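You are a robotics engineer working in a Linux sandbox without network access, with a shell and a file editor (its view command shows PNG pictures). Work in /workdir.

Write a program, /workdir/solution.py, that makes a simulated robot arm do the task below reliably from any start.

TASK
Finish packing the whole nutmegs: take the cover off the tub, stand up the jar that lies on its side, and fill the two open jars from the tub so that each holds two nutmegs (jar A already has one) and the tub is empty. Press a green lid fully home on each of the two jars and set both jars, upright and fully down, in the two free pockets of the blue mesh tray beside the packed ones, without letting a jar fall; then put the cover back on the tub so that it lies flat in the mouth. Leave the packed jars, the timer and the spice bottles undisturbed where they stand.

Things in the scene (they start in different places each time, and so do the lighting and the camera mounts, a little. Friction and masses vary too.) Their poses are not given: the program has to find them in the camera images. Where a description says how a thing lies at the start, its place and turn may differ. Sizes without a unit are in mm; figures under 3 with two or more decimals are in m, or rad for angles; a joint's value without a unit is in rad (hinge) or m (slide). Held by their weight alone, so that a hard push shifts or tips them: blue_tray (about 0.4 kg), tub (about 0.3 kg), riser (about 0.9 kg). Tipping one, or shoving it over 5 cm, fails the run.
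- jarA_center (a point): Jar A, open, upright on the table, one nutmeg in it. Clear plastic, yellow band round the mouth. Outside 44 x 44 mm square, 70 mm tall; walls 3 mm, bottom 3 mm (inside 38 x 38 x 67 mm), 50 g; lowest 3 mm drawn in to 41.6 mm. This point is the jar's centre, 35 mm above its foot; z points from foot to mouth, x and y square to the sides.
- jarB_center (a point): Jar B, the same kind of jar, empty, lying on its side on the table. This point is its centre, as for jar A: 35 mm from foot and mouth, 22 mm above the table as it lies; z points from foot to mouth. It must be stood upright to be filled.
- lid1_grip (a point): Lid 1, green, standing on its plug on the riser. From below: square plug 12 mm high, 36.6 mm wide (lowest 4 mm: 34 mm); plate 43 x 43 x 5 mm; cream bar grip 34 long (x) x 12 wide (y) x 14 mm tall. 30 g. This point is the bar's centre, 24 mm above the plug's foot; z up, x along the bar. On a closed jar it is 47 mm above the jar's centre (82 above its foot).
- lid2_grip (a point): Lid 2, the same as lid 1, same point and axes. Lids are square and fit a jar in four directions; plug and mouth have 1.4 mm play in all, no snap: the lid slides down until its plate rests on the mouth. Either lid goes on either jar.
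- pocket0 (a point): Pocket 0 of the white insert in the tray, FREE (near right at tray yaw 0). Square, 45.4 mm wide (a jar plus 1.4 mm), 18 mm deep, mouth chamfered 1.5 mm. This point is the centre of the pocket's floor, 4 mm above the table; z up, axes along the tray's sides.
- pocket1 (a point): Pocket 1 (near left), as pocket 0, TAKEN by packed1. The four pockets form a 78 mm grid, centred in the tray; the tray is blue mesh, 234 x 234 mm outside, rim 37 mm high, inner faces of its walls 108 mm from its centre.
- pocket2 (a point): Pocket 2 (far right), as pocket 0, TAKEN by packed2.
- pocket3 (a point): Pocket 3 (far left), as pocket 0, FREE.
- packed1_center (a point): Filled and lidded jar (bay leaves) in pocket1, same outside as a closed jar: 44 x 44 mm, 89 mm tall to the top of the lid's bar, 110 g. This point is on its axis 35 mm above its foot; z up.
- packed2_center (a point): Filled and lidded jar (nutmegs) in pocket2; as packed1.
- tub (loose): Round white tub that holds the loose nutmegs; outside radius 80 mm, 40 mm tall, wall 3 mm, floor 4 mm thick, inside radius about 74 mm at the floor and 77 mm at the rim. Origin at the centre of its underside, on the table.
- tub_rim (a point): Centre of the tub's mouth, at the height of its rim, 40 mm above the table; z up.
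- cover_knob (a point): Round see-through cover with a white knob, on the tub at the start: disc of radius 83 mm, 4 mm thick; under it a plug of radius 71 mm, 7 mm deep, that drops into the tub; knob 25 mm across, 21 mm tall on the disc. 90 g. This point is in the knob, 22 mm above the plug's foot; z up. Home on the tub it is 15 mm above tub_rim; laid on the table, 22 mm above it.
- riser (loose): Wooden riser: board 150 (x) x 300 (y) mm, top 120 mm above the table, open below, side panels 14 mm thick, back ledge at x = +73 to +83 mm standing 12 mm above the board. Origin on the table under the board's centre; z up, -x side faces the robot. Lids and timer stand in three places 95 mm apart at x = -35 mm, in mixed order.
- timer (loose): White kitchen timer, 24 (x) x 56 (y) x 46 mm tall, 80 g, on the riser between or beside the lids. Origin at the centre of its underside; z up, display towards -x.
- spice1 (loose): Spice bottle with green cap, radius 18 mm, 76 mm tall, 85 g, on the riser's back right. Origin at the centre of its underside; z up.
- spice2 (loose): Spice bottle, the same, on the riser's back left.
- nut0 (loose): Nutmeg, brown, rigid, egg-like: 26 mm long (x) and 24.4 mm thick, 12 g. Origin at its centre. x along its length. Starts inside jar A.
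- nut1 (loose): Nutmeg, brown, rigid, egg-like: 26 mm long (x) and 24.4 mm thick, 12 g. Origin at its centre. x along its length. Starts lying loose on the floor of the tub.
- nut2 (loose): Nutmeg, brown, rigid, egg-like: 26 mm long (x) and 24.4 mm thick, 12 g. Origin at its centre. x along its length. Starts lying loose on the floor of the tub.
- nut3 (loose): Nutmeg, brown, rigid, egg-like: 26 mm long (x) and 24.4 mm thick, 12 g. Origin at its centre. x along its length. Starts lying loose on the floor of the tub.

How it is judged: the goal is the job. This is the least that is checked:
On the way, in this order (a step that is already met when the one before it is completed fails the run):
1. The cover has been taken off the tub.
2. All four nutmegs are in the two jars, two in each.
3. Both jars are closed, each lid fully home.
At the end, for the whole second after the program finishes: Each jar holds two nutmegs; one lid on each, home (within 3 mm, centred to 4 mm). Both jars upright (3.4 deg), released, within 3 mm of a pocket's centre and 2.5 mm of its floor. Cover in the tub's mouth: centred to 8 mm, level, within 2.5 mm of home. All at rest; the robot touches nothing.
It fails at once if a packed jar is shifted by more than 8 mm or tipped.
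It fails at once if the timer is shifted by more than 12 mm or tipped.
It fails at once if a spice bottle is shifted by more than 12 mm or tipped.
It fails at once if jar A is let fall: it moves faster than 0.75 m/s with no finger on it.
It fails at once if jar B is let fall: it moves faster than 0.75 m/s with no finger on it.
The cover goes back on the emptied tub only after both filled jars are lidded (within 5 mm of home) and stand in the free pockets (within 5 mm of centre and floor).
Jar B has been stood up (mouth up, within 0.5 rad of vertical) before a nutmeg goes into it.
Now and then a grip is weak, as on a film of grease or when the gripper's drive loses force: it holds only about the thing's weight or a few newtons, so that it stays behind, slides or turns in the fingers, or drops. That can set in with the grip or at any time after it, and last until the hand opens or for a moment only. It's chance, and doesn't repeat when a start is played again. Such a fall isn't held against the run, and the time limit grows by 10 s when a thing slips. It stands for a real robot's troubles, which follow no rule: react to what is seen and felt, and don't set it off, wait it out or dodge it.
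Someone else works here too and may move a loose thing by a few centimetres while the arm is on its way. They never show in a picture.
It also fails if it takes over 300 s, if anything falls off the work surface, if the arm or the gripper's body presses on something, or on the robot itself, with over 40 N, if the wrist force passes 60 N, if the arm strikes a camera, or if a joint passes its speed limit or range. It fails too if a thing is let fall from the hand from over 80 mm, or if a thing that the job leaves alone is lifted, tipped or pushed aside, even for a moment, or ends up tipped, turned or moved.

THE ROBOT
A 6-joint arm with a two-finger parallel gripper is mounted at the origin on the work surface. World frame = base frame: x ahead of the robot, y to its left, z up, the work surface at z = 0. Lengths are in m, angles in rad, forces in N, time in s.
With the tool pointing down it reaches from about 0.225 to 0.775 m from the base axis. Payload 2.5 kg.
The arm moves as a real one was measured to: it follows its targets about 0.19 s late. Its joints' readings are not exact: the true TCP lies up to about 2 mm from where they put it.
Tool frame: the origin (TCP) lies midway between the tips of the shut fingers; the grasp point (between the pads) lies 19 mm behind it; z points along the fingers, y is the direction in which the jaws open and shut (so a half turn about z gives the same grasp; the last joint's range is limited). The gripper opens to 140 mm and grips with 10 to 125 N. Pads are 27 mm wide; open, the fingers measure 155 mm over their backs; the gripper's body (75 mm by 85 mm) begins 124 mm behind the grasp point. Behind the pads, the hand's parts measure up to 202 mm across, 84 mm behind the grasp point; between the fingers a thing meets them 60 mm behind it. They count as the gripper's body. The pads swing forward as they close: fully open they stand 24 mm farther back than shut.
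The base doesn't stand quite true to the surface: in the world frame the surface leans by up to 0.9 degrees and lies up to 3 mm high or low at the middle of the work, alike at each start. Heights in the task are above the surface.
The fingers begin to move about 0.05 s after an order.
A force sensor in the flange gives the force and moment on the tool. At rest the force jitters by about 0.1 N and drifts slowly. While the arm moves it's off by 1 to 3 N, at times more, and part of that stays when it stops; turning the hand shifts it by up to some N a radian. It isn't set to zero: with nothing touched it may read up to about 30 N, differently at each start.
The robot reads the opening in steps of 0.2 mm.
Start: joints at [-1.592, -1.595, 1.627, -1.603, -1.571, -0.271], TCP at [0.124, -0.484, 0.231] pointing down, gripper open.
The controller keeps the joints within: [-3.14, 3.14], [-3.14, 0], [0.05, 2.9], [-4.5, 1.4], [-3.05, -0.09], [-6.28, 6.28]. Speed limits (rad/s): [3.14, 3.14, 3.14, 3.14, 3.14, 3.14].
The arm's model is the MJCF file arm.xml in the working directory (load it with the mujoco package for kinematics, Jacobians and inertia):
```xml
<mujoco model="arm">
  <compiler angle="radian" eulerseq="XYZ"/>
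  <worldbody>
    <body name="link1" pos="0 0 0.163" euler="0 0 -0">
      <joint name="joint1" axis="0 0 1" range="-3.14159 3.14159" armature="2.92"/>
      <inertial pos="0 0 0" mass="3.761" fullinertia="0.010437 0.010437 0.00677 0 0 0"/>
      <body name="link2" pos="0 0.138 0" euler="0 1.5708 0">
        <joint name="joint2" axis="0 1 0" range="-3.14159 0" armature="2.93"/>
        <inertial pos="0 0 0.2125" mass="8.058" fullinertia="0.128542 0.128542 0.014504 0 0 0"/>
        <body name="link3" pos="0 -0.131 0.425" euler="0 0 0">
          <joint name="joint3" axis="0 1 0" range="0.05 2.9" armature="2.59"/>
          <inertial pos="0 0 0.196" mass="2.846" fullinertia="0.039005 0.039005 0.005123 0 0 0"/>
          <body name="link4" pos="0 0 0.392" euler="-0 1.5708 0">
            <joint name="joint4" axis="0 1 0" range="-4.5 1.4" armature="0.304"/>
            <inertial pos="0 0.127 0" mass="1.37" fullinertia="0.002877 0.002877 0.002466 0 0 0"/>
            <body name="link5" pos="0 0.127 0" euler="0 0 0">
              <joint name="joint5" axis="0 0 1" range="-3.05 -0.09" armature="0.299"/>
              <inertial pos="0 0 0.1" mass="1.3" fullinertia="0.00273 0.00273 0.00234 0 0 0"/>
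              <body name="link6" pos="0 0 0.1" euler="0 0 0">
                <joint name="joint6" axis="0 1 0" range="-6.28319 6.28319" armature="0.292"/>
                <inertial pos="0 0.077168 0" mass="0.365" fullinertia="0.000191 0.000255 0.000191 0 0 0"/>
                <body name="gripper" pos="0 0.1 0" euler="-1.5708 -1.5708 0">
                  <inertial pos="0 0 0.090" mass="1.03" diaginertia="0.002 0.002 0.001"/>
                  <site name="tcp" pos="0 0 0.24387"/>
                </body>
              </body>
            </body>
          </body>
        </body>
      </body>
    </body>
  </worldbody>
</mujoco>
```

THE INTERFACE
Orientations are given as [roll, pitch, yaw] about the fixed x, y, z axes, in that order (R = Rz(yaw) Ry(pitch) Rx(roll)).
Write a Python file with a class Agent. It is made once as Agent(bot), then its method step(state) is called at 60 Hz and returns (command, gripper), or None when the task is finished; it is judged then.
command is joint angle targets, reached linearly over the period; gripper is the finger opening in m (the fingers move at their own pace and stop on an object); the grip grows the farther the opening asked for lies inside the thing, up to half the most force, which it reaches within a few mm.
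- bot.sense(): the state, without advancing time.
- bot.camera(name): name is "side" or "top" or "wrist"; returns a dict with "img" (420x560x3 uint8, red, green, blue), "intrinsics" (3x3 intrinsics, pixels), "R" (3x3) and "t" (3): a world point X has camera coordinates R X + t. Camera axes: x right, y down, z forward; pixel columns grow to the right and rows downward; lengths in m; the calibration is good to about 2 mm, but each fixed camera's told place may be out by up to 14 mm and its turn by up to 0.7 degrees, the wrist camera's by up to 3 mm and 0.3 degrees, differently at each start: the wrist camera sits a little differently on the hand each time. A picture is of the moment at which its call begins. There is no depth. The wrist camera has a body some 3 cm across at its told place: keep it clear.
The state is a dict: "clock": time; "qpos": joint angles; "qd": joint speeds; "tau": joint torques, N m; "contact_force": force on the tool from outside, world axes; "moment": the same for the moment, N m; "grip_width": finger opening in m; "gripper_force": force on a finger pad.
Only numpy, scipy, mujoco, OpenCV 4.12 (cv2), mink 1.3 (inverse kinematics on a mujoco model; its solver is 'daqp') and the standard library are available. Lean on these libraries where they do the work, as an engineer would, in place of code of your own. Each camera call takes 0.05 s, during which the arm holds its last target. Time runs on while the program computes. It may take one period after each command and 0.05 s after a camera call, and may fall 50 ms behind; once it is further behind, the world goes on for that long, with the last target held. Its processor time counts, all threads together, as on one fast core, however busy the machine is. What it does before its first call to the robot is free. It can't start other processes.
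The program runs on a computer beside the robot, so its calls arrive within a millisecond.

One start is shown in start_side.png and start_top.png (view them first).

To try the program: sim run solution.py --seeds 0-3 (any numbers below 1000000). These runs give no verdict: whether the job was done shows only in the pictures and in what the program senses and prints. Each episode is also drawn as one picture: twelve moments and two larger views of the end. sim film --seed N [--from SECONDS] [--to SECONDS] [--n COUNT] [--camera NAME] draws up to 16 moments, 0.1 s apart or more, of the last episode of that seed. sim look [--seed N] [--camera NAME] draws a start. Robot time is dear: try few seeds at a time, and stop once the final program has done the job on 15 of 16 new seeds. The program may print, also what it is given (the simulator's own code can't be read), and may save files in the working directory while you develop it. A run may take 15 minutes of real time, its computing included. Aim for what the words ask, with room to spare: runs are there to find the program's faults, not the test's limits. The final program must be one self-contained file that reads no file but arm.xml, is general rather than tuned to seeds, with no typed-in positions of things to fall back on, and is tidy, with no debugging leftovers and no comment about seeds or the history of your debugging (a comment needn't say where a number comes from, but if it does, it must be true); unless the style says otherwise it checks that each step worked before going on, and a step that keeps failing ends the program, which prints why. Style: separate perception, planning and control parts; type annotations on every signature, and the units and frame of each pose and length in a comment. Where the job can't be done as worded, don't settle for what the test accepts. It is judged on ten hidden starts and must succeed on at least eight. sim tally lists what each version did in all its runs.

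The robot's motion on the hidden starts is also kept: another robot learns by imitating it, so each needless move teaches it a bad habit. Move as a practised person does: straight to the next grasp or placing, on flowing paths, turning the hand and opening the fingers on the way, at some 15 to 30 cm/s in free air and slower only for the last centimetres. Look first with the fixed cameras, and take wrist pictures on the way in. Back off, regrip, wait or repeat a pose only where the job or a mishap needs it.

View /workdir/start_side.png

View /workdir/start_top.png

```bash
cd /workdir; ls -la; cat arm.xml | head -5; sim --help; sim run --help; sim look --help; sim film --help; nproc; python --version; pip list 2>/dev/null
```

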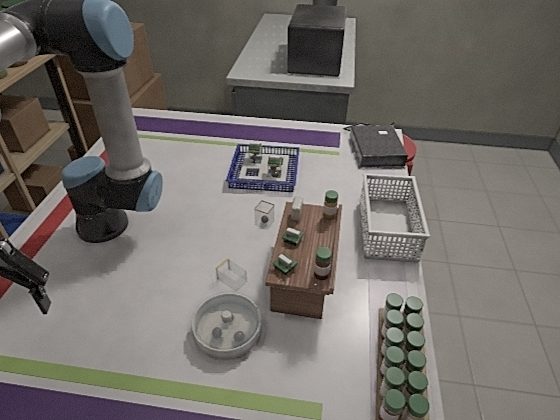

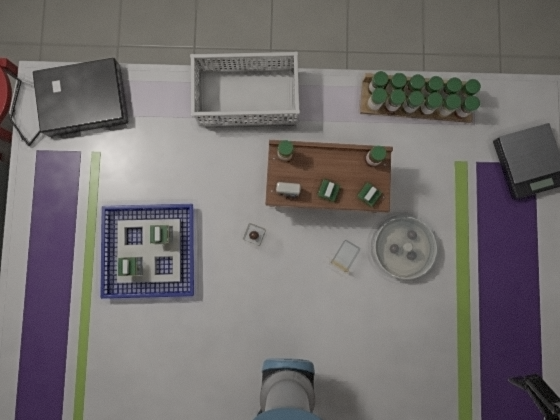

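```text
total 652
drwxr-xr-x  3 agent agent   4096 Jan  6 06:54 .
drwxr-xr-x 23 root  root    4096 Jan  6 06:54 ..
-rw-r--r--  1 agent agent   1910 Jan  1  1970 arm.xml
drwxr-xr-x  2 agent agent   4096 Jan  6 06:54 pics
-rw-r--r--  1 agent agent 353071 Jan  1  1970 start_side.png
-rw-r--r--  1 agent agent 291069 Jan  1  1970 start_top.png
<mujoco model="arm">
  <compiler angle="radian" eulerseq="XYZ"/>
  <worldbody>
    <body name="link1" pos="0 0 0.163" euler="0 0 -0">
      <joint name="joint1" axis="0 0 1" range="-3.14159 3.14159" armature="2.92"/>
usage: sim [-h] {run,look,film,tally} ...

positional arguments:
  {run,look,film,tally}

options:
  -h, --help            show this help message and exit
usage: sim run [-h] [--seeds SEEDS] [--film] program

positional arguments:
  program

options:
  -h, --help     show this help message and exit
  --seeds SEEDS
  --film
usage: sim look [-h] [--seed SEED] [--camera CAMERA]

options:
  -h, --help       show this help message and exit
  --seed SEED
  --camera CAMERA
usage: sim film [-h] [--seed SEED] [--from START] [--to STOP] [--n N]
                [--camera CAMERA]

options:
  -h, --help       show this help message and exit
  --seed SEED
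  --from START
  --to STOP
  --n N
  --camera CAMERA
4
Python 3.13.15
```

```bash
cd /workdir; for s in 0 1 2; do sim look --seed $s; done; sim look --seed 0 --camera wrist; ls pics; sim tally; python -c "import matplotlib" ; python -c "import PIL"
```

```text
picture: /workdir/pics/look_1.png
picture: /workdir/pics/look_2.png
picture: /workdir/pics/look_3.png
picture: /workdir/pics/look_4.png
look_1.png
look_2.png
look_3.png
look_4.png
no runs yet
Traceback (most recent call last):
  File "<string>", line 1, in <module>
    import matplotlib
ModuleNotFoundError: No module named 'matplotlib'
```

View /workdir/pics/look_1.png

View /workdir/pics/look_2.png

View /workdir/pics/look_4.png

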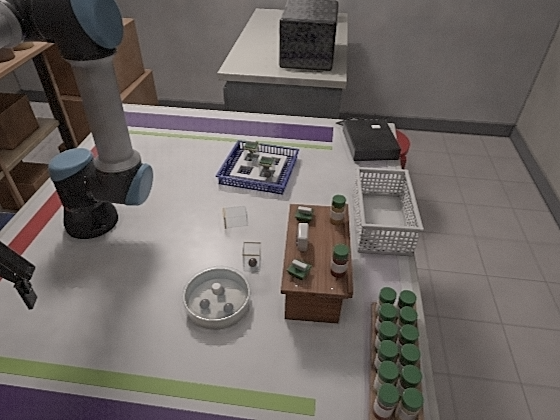

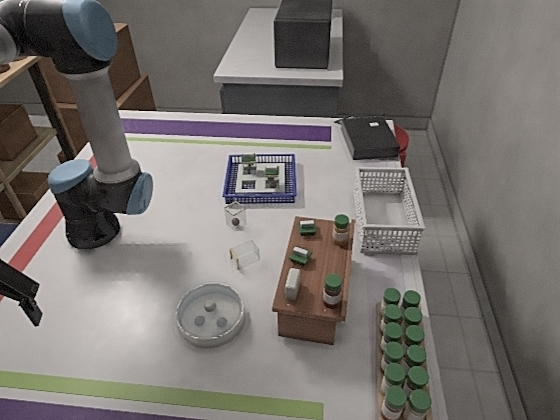

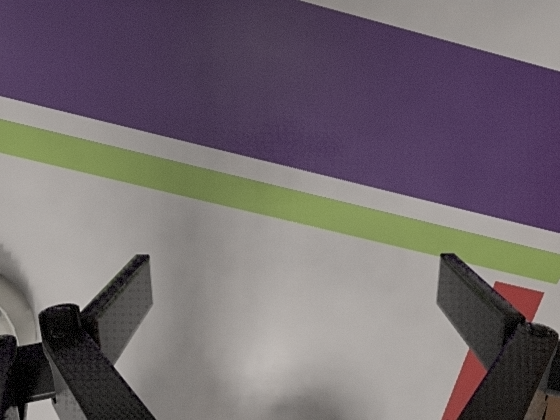

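```bash
cd /workdir; mkdir -p dev/looks; for s in $(seq 0 23); do for c in top side; do p=$(sim look --seed $s --camera $c | awk '{print $2}'); mv $p dev/looks/${c}_$s.png; done; done
python -c "
import cv2,numpy as np
for k in range(2):
  ims=[cv2.imread(f'dev/looks/top_{s}.png')[110:350,60:500] for s in range(12*k,12*k+12)]
  cv2.imwrite(f'dev/m{k}.png',cv2.resize(np.vstack([np.hstack(ims[i*3:i*3+3]) for i in range(4)]),None,fx=1.4,fy=1.4,interpolation=cv2.INTER_CUBIC))
"
```

View /workdir/dev/m0.png

View /workdir/dev/m1.png

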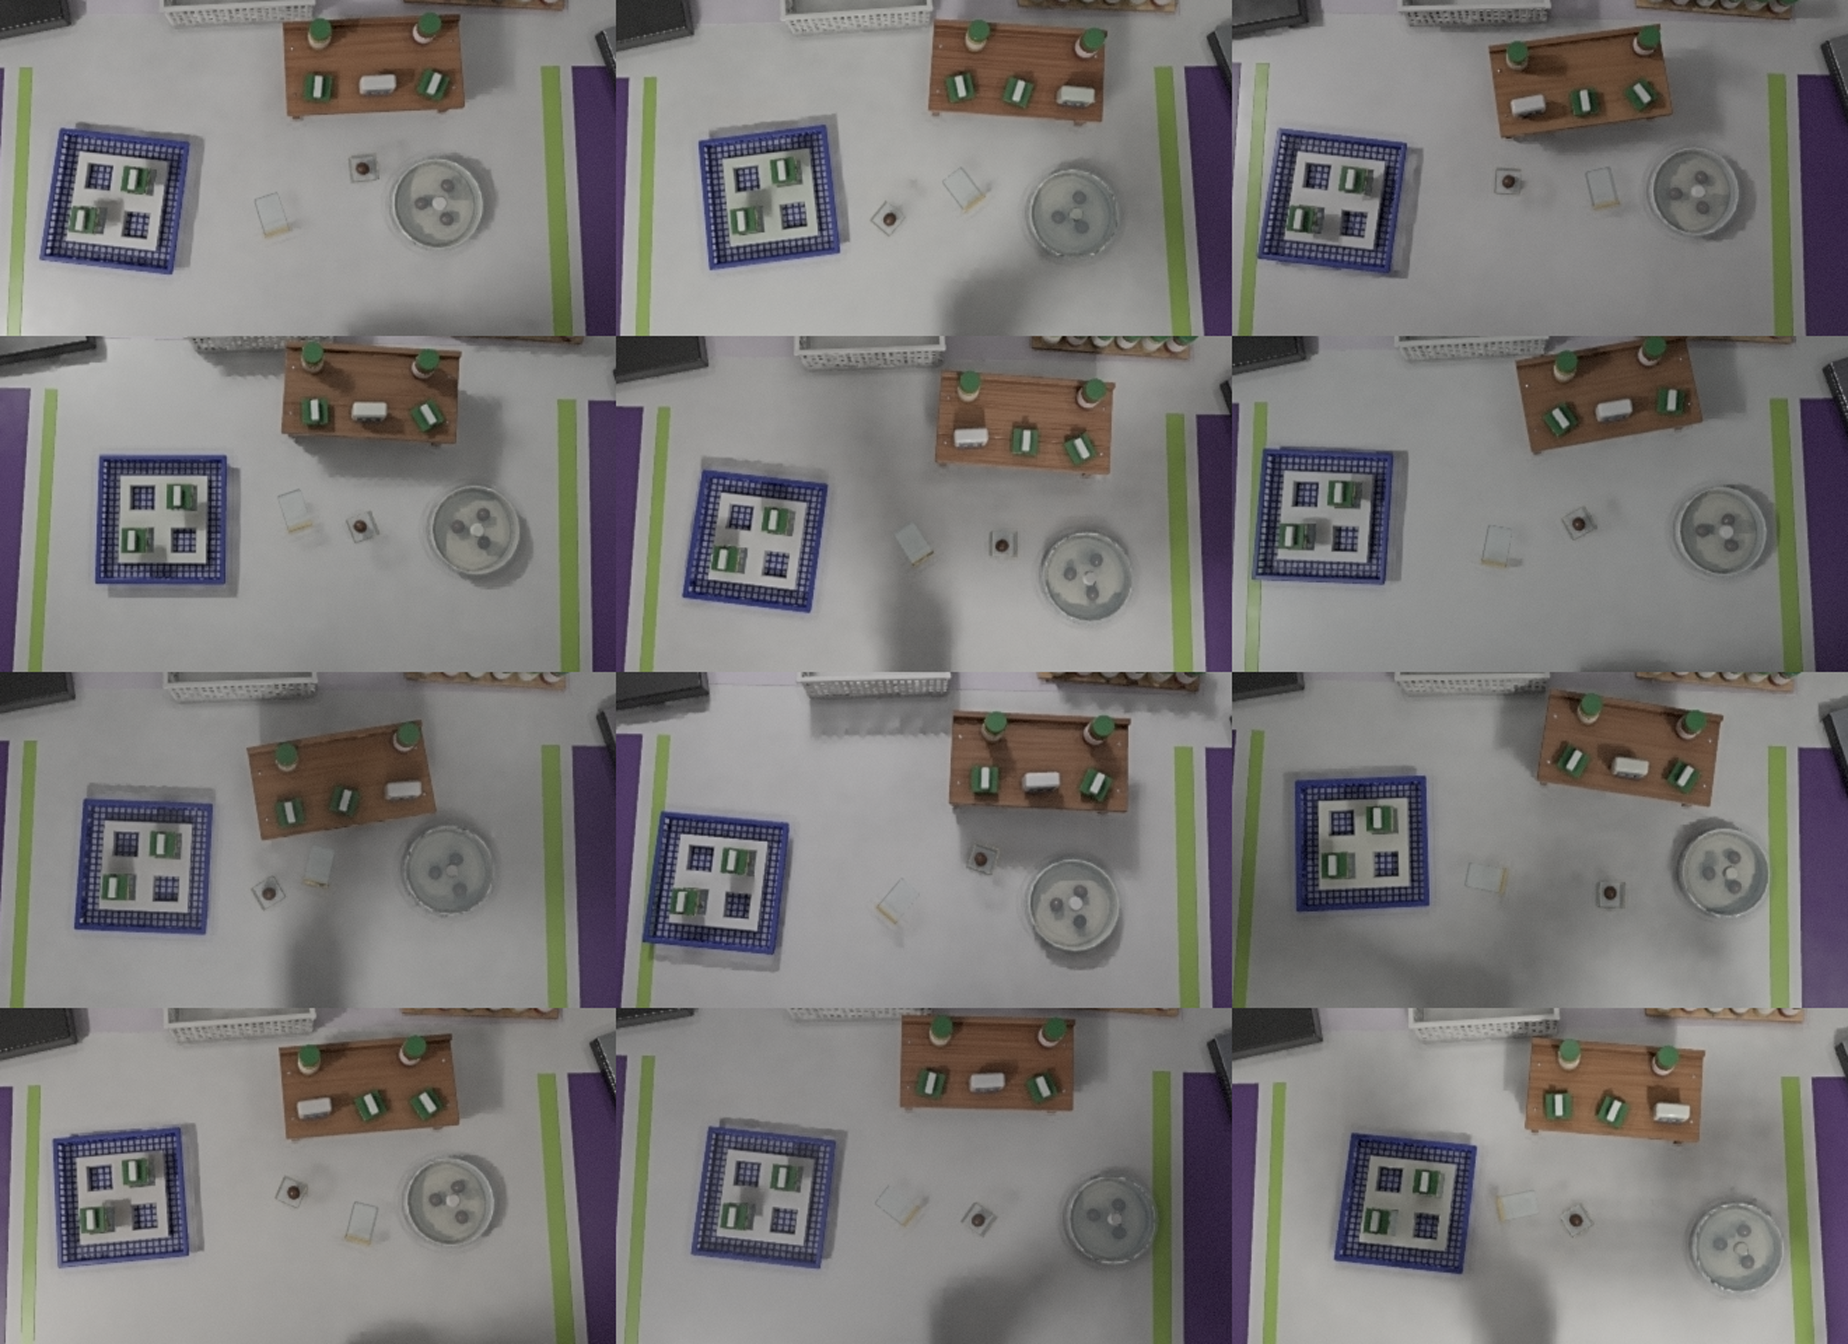

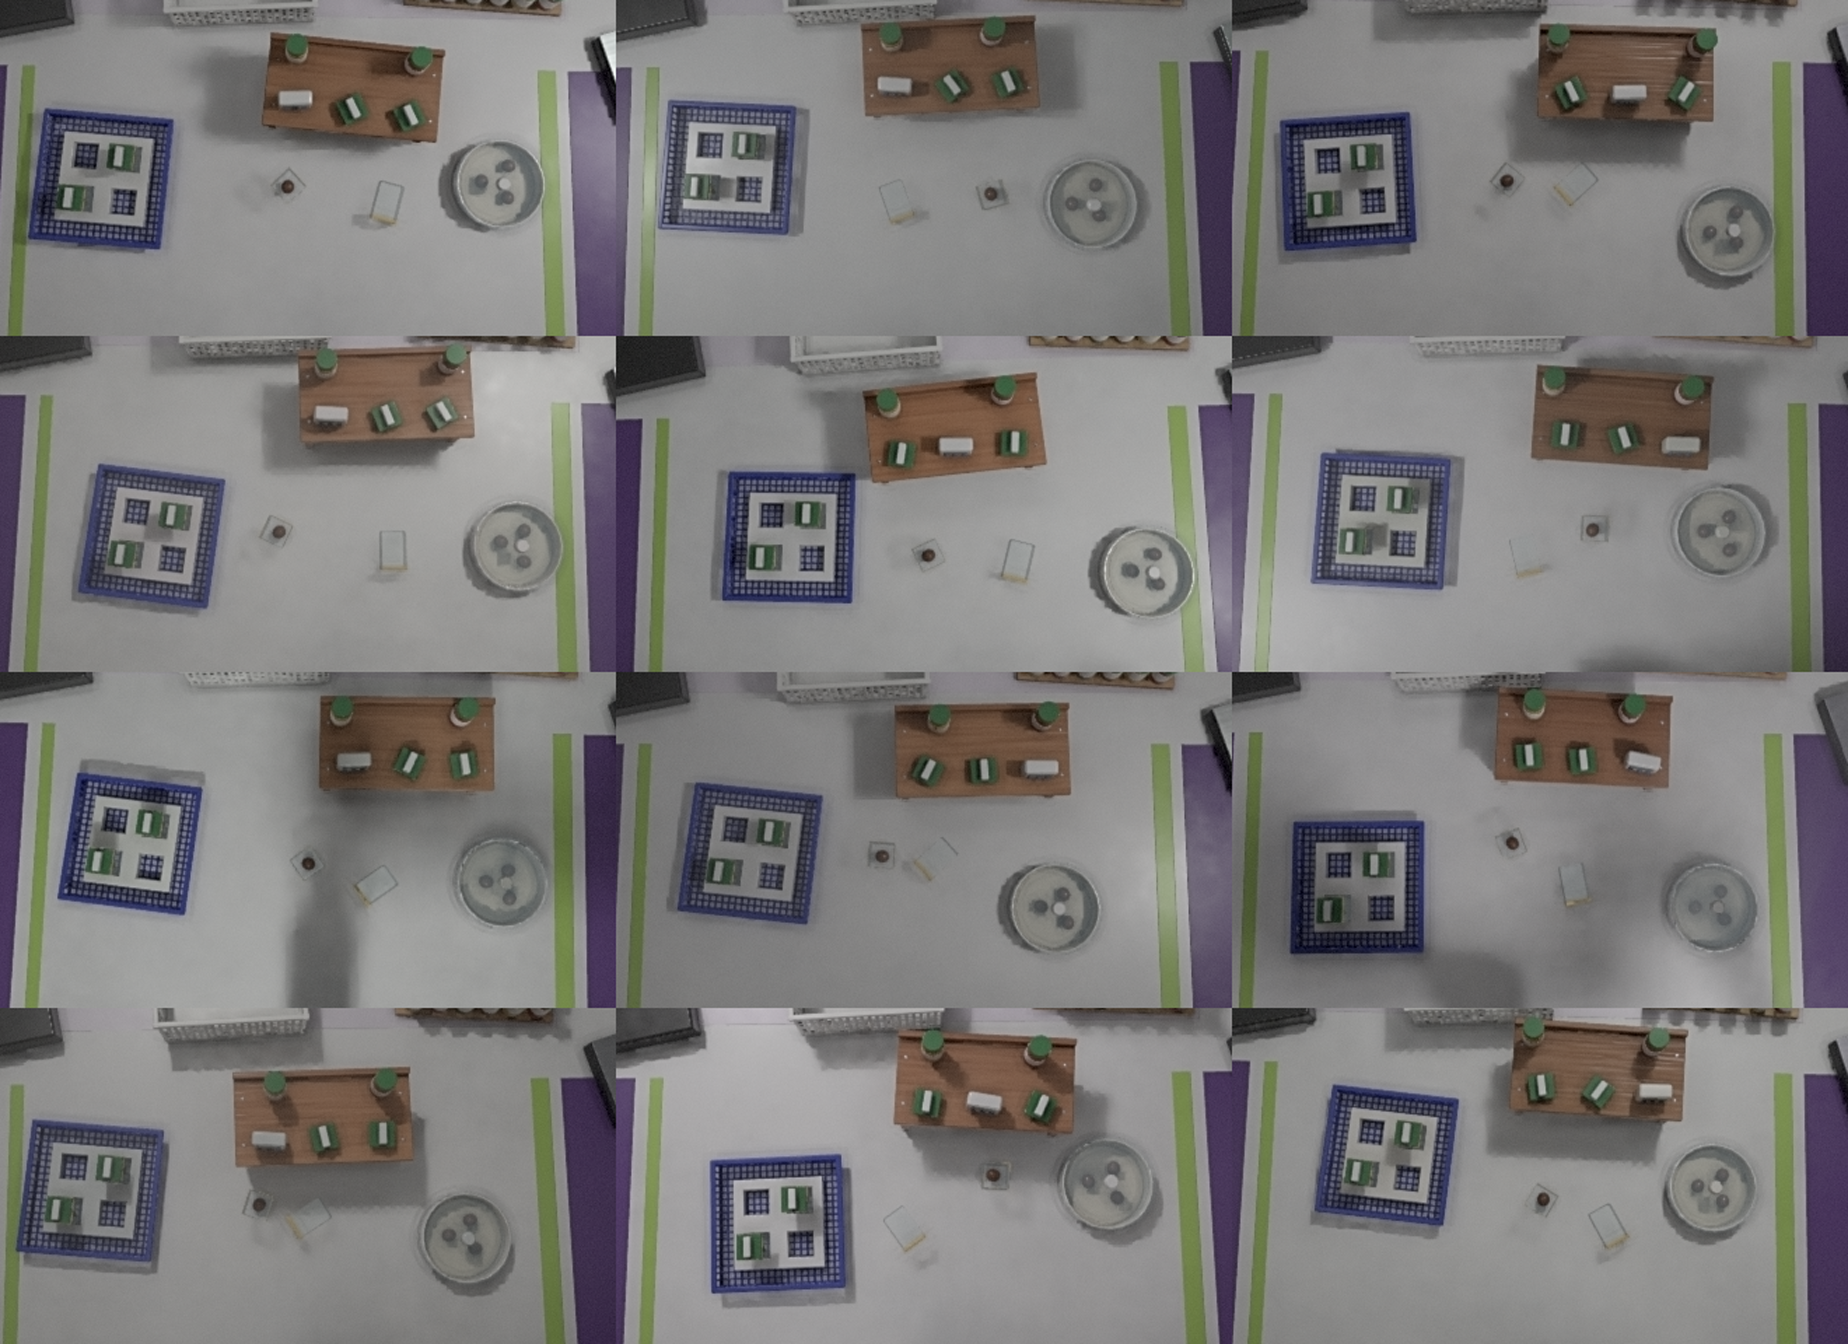

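```bash
cd /workdir; cat > dev/p0.py <<'E'
import numpy as np, mujoco, pickle, cv2
np.set_printoptions(precision=4,suppress=True,linewidth=150)
class Agent:
    def __init__(s,bot):
        s.bot=bot
        m=mujoco.MjModel.from_xml_path('arm.xml'); d=mujoco.MjData(m)
        st=bot.sense(); print(st)
        d.qpos[:]=st['qpos']; mujoco.mj_kinematics(m,d)
        p=d.site_xpos[0]; R=d.site_xmat[0].reshape(3,3); print(p,R)
        for n in ['side','top','wrist']:
            c=bot.camera(n); print(n,c.keys(),c['intrinsics'],c['R'],-c['R'].T@c['t'],sep='\n')
        print('cam in tool',R.T@(-c['R'].T@c['t']-p),R.T@c['R'].T,sep='\n')
    def step(s,st): return None
E
sim run dev/p0.py --seeds 0-1
```

```text
seed 0: ran (1.45 s)
  peaks (forces smoothed over 0.04 s; joint_speed as a share of its limit): {'wrist_N': 0.02, 'joint_speed': 0.0}
  printed:
    {'clock': 0.0, 'qpos': array([-1.5923, -1.5945,  1.6273, -1.6035, -1.5708, -0.2714]), 'qd': array([ 0.0006, -0.0006, -0.0011, -0.0007, -0.0009, -0.0001]), 'tau': array([ -0.2763, -22.4044, -23.7176,  -2.6594,  -0.0125,   0.0056]), 'contact_force': array([ 2.683 ,  4.9145, -8.2163]), 'moment': array([ 0.1695, -0.0117,  0.0488]), 'gripper_force': 0.0, 'grip_width': 0.13999999999999999}
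    [ 0.1236 -0.4845  0.2312] [[ 0.2473 -0.9689 -0.    ]
     [-0.9689 -0.2473  0.0001]
     [-0.0001 -0.     -1.    ]]
    side
    dict_keys(['img', 'intrinsics', 'R', 't'])
    [[416.7344   0.     278.972 ]
     [  0.     416.7344 210.689 ]
     [  0.       0.       1.    ]]
    [[ 0.9913  0.1313  0.011 ]
     [ 0.0932 -0.6405 -0.7622]
     [-0.093   0.7566 -0.6472]]
    [ 0.6641 -0.8516  0.8436]
    top
    dict_keys(['img', 'intrinsics', 'R', 't'])
    [[482.4016   0.     275.51  ]
     [  0.     482.4016 206.6209]
     [  0.       0.       1.    ]]
    [[-0.013  -0.9999 -0.0049]
     [-0.9921  0.0135 -0.1245]
     [ 0.1246  0.0032 -0.9922]]
    [0.4226 0.0017 1.2444]
    wrist
    dict_keys(['img', 'intrinsics', 'R', 't'])
    [[435.5461   0.     285.4772]
     [  0.     435.5461 211.6545]
     [  0.       0.       1.    ]]
    [[-0.969  -0.2471  0.    ]
     [-0.2395  0.939   0.2467]
     [-0.061   0.2391 -0.9691]]
    [ 0.1476 -0.5647  0.4547]
    cam in tool
    [ 0.0836 -0.0034 -0.2235]
    [[-0.0001 -0.9691 -0.2467]
     [ 1.     -0.0001  0.    ]
     [-0.0001 -0.2467  0.9691]]
seed 1: ran (1.45 s)
  peaks (forces smoothed over 0.04 s; joint_speed as a share of its limit): {'wrist_N': 0.02, 'joint_speed': 0.0}
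  printed:
    {'clock': 0.0, 'qpos': array([-1.5923, -1.5945,  1.6272, -1.6035, -1.5708, -0.2713]), 'qd': array([-0.0003,  0.0001, -0.0009, -0.0001,  0.0019,  0.0011]), 'tau': array([ -0.2733, -22.4227, -23.7107,  -2.6573,   0.0028,   0.013 ]), 'contact_force': array([ 0.6649, -4.8579, -2.1234]), 'moment': array([ 0.0148, -0.002 ,  0.0165]), 'gripper_force': 0.0, 'grip_width': 0.13999999999999999}
    [ 0.1236 -0.4845  0.2312] [[ 0.2472 -0.969   0.    ]
     [-0.969  -0.2472  0.    ]
     [-0.     -0.     -1.    ]]
    side
    dict_keys(['img', 'intrinsics', 'R', 't'])
    [[416.7344   0.     278.972 ]
     [  0.     416.7344 210.689 ]
     [  0.       0.       1.    ]]
    [[ 0.9944  0.105  -0.0156]
     [ 0.0577 -0.6576 -0.7512]
     [-0.0891  0.746  -0.6599]]
    [ 0.6638 -0.8382  0.859 ]
    top
    dict_keys(['img', 'intrinsics', 'R', 't'])
    [[482.4016   0.     275.51  ]
     [  0.     482.4016 206.6209]
     [  0.       0.       1.    ]]
    [[-0.0197 -0.9997 -0.0148]
     [-0.9907  0.0215 -0.1342]
     [ 0.1345  0.0121 -0.9908]]
    [0.3951 0.0152 1.2589]
    wrist
    dict_keys(['img', 'intrinsics', 'R', 't'])
    [[435.5461   0.     285.4772]
     [  0.     435.5461 211.6545]
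     [  0.       0.       1.    ]]
    [[-0.969  -0.2471  0.    ]
     [-0.2395  0.939   0.2467]
     [-0.061   0.2391 -0.9691]]
    [ 0.1476 -0.5647  0.4547]
    cam in tool
    [ 0.0836 -0.0034 -0.2235]
    [[-0.0001 -0.9691 -0.2467]
     [ 1.     -0.0001  0.    ]
     [-0.     -0.2467  0.9691]]
2 run
```

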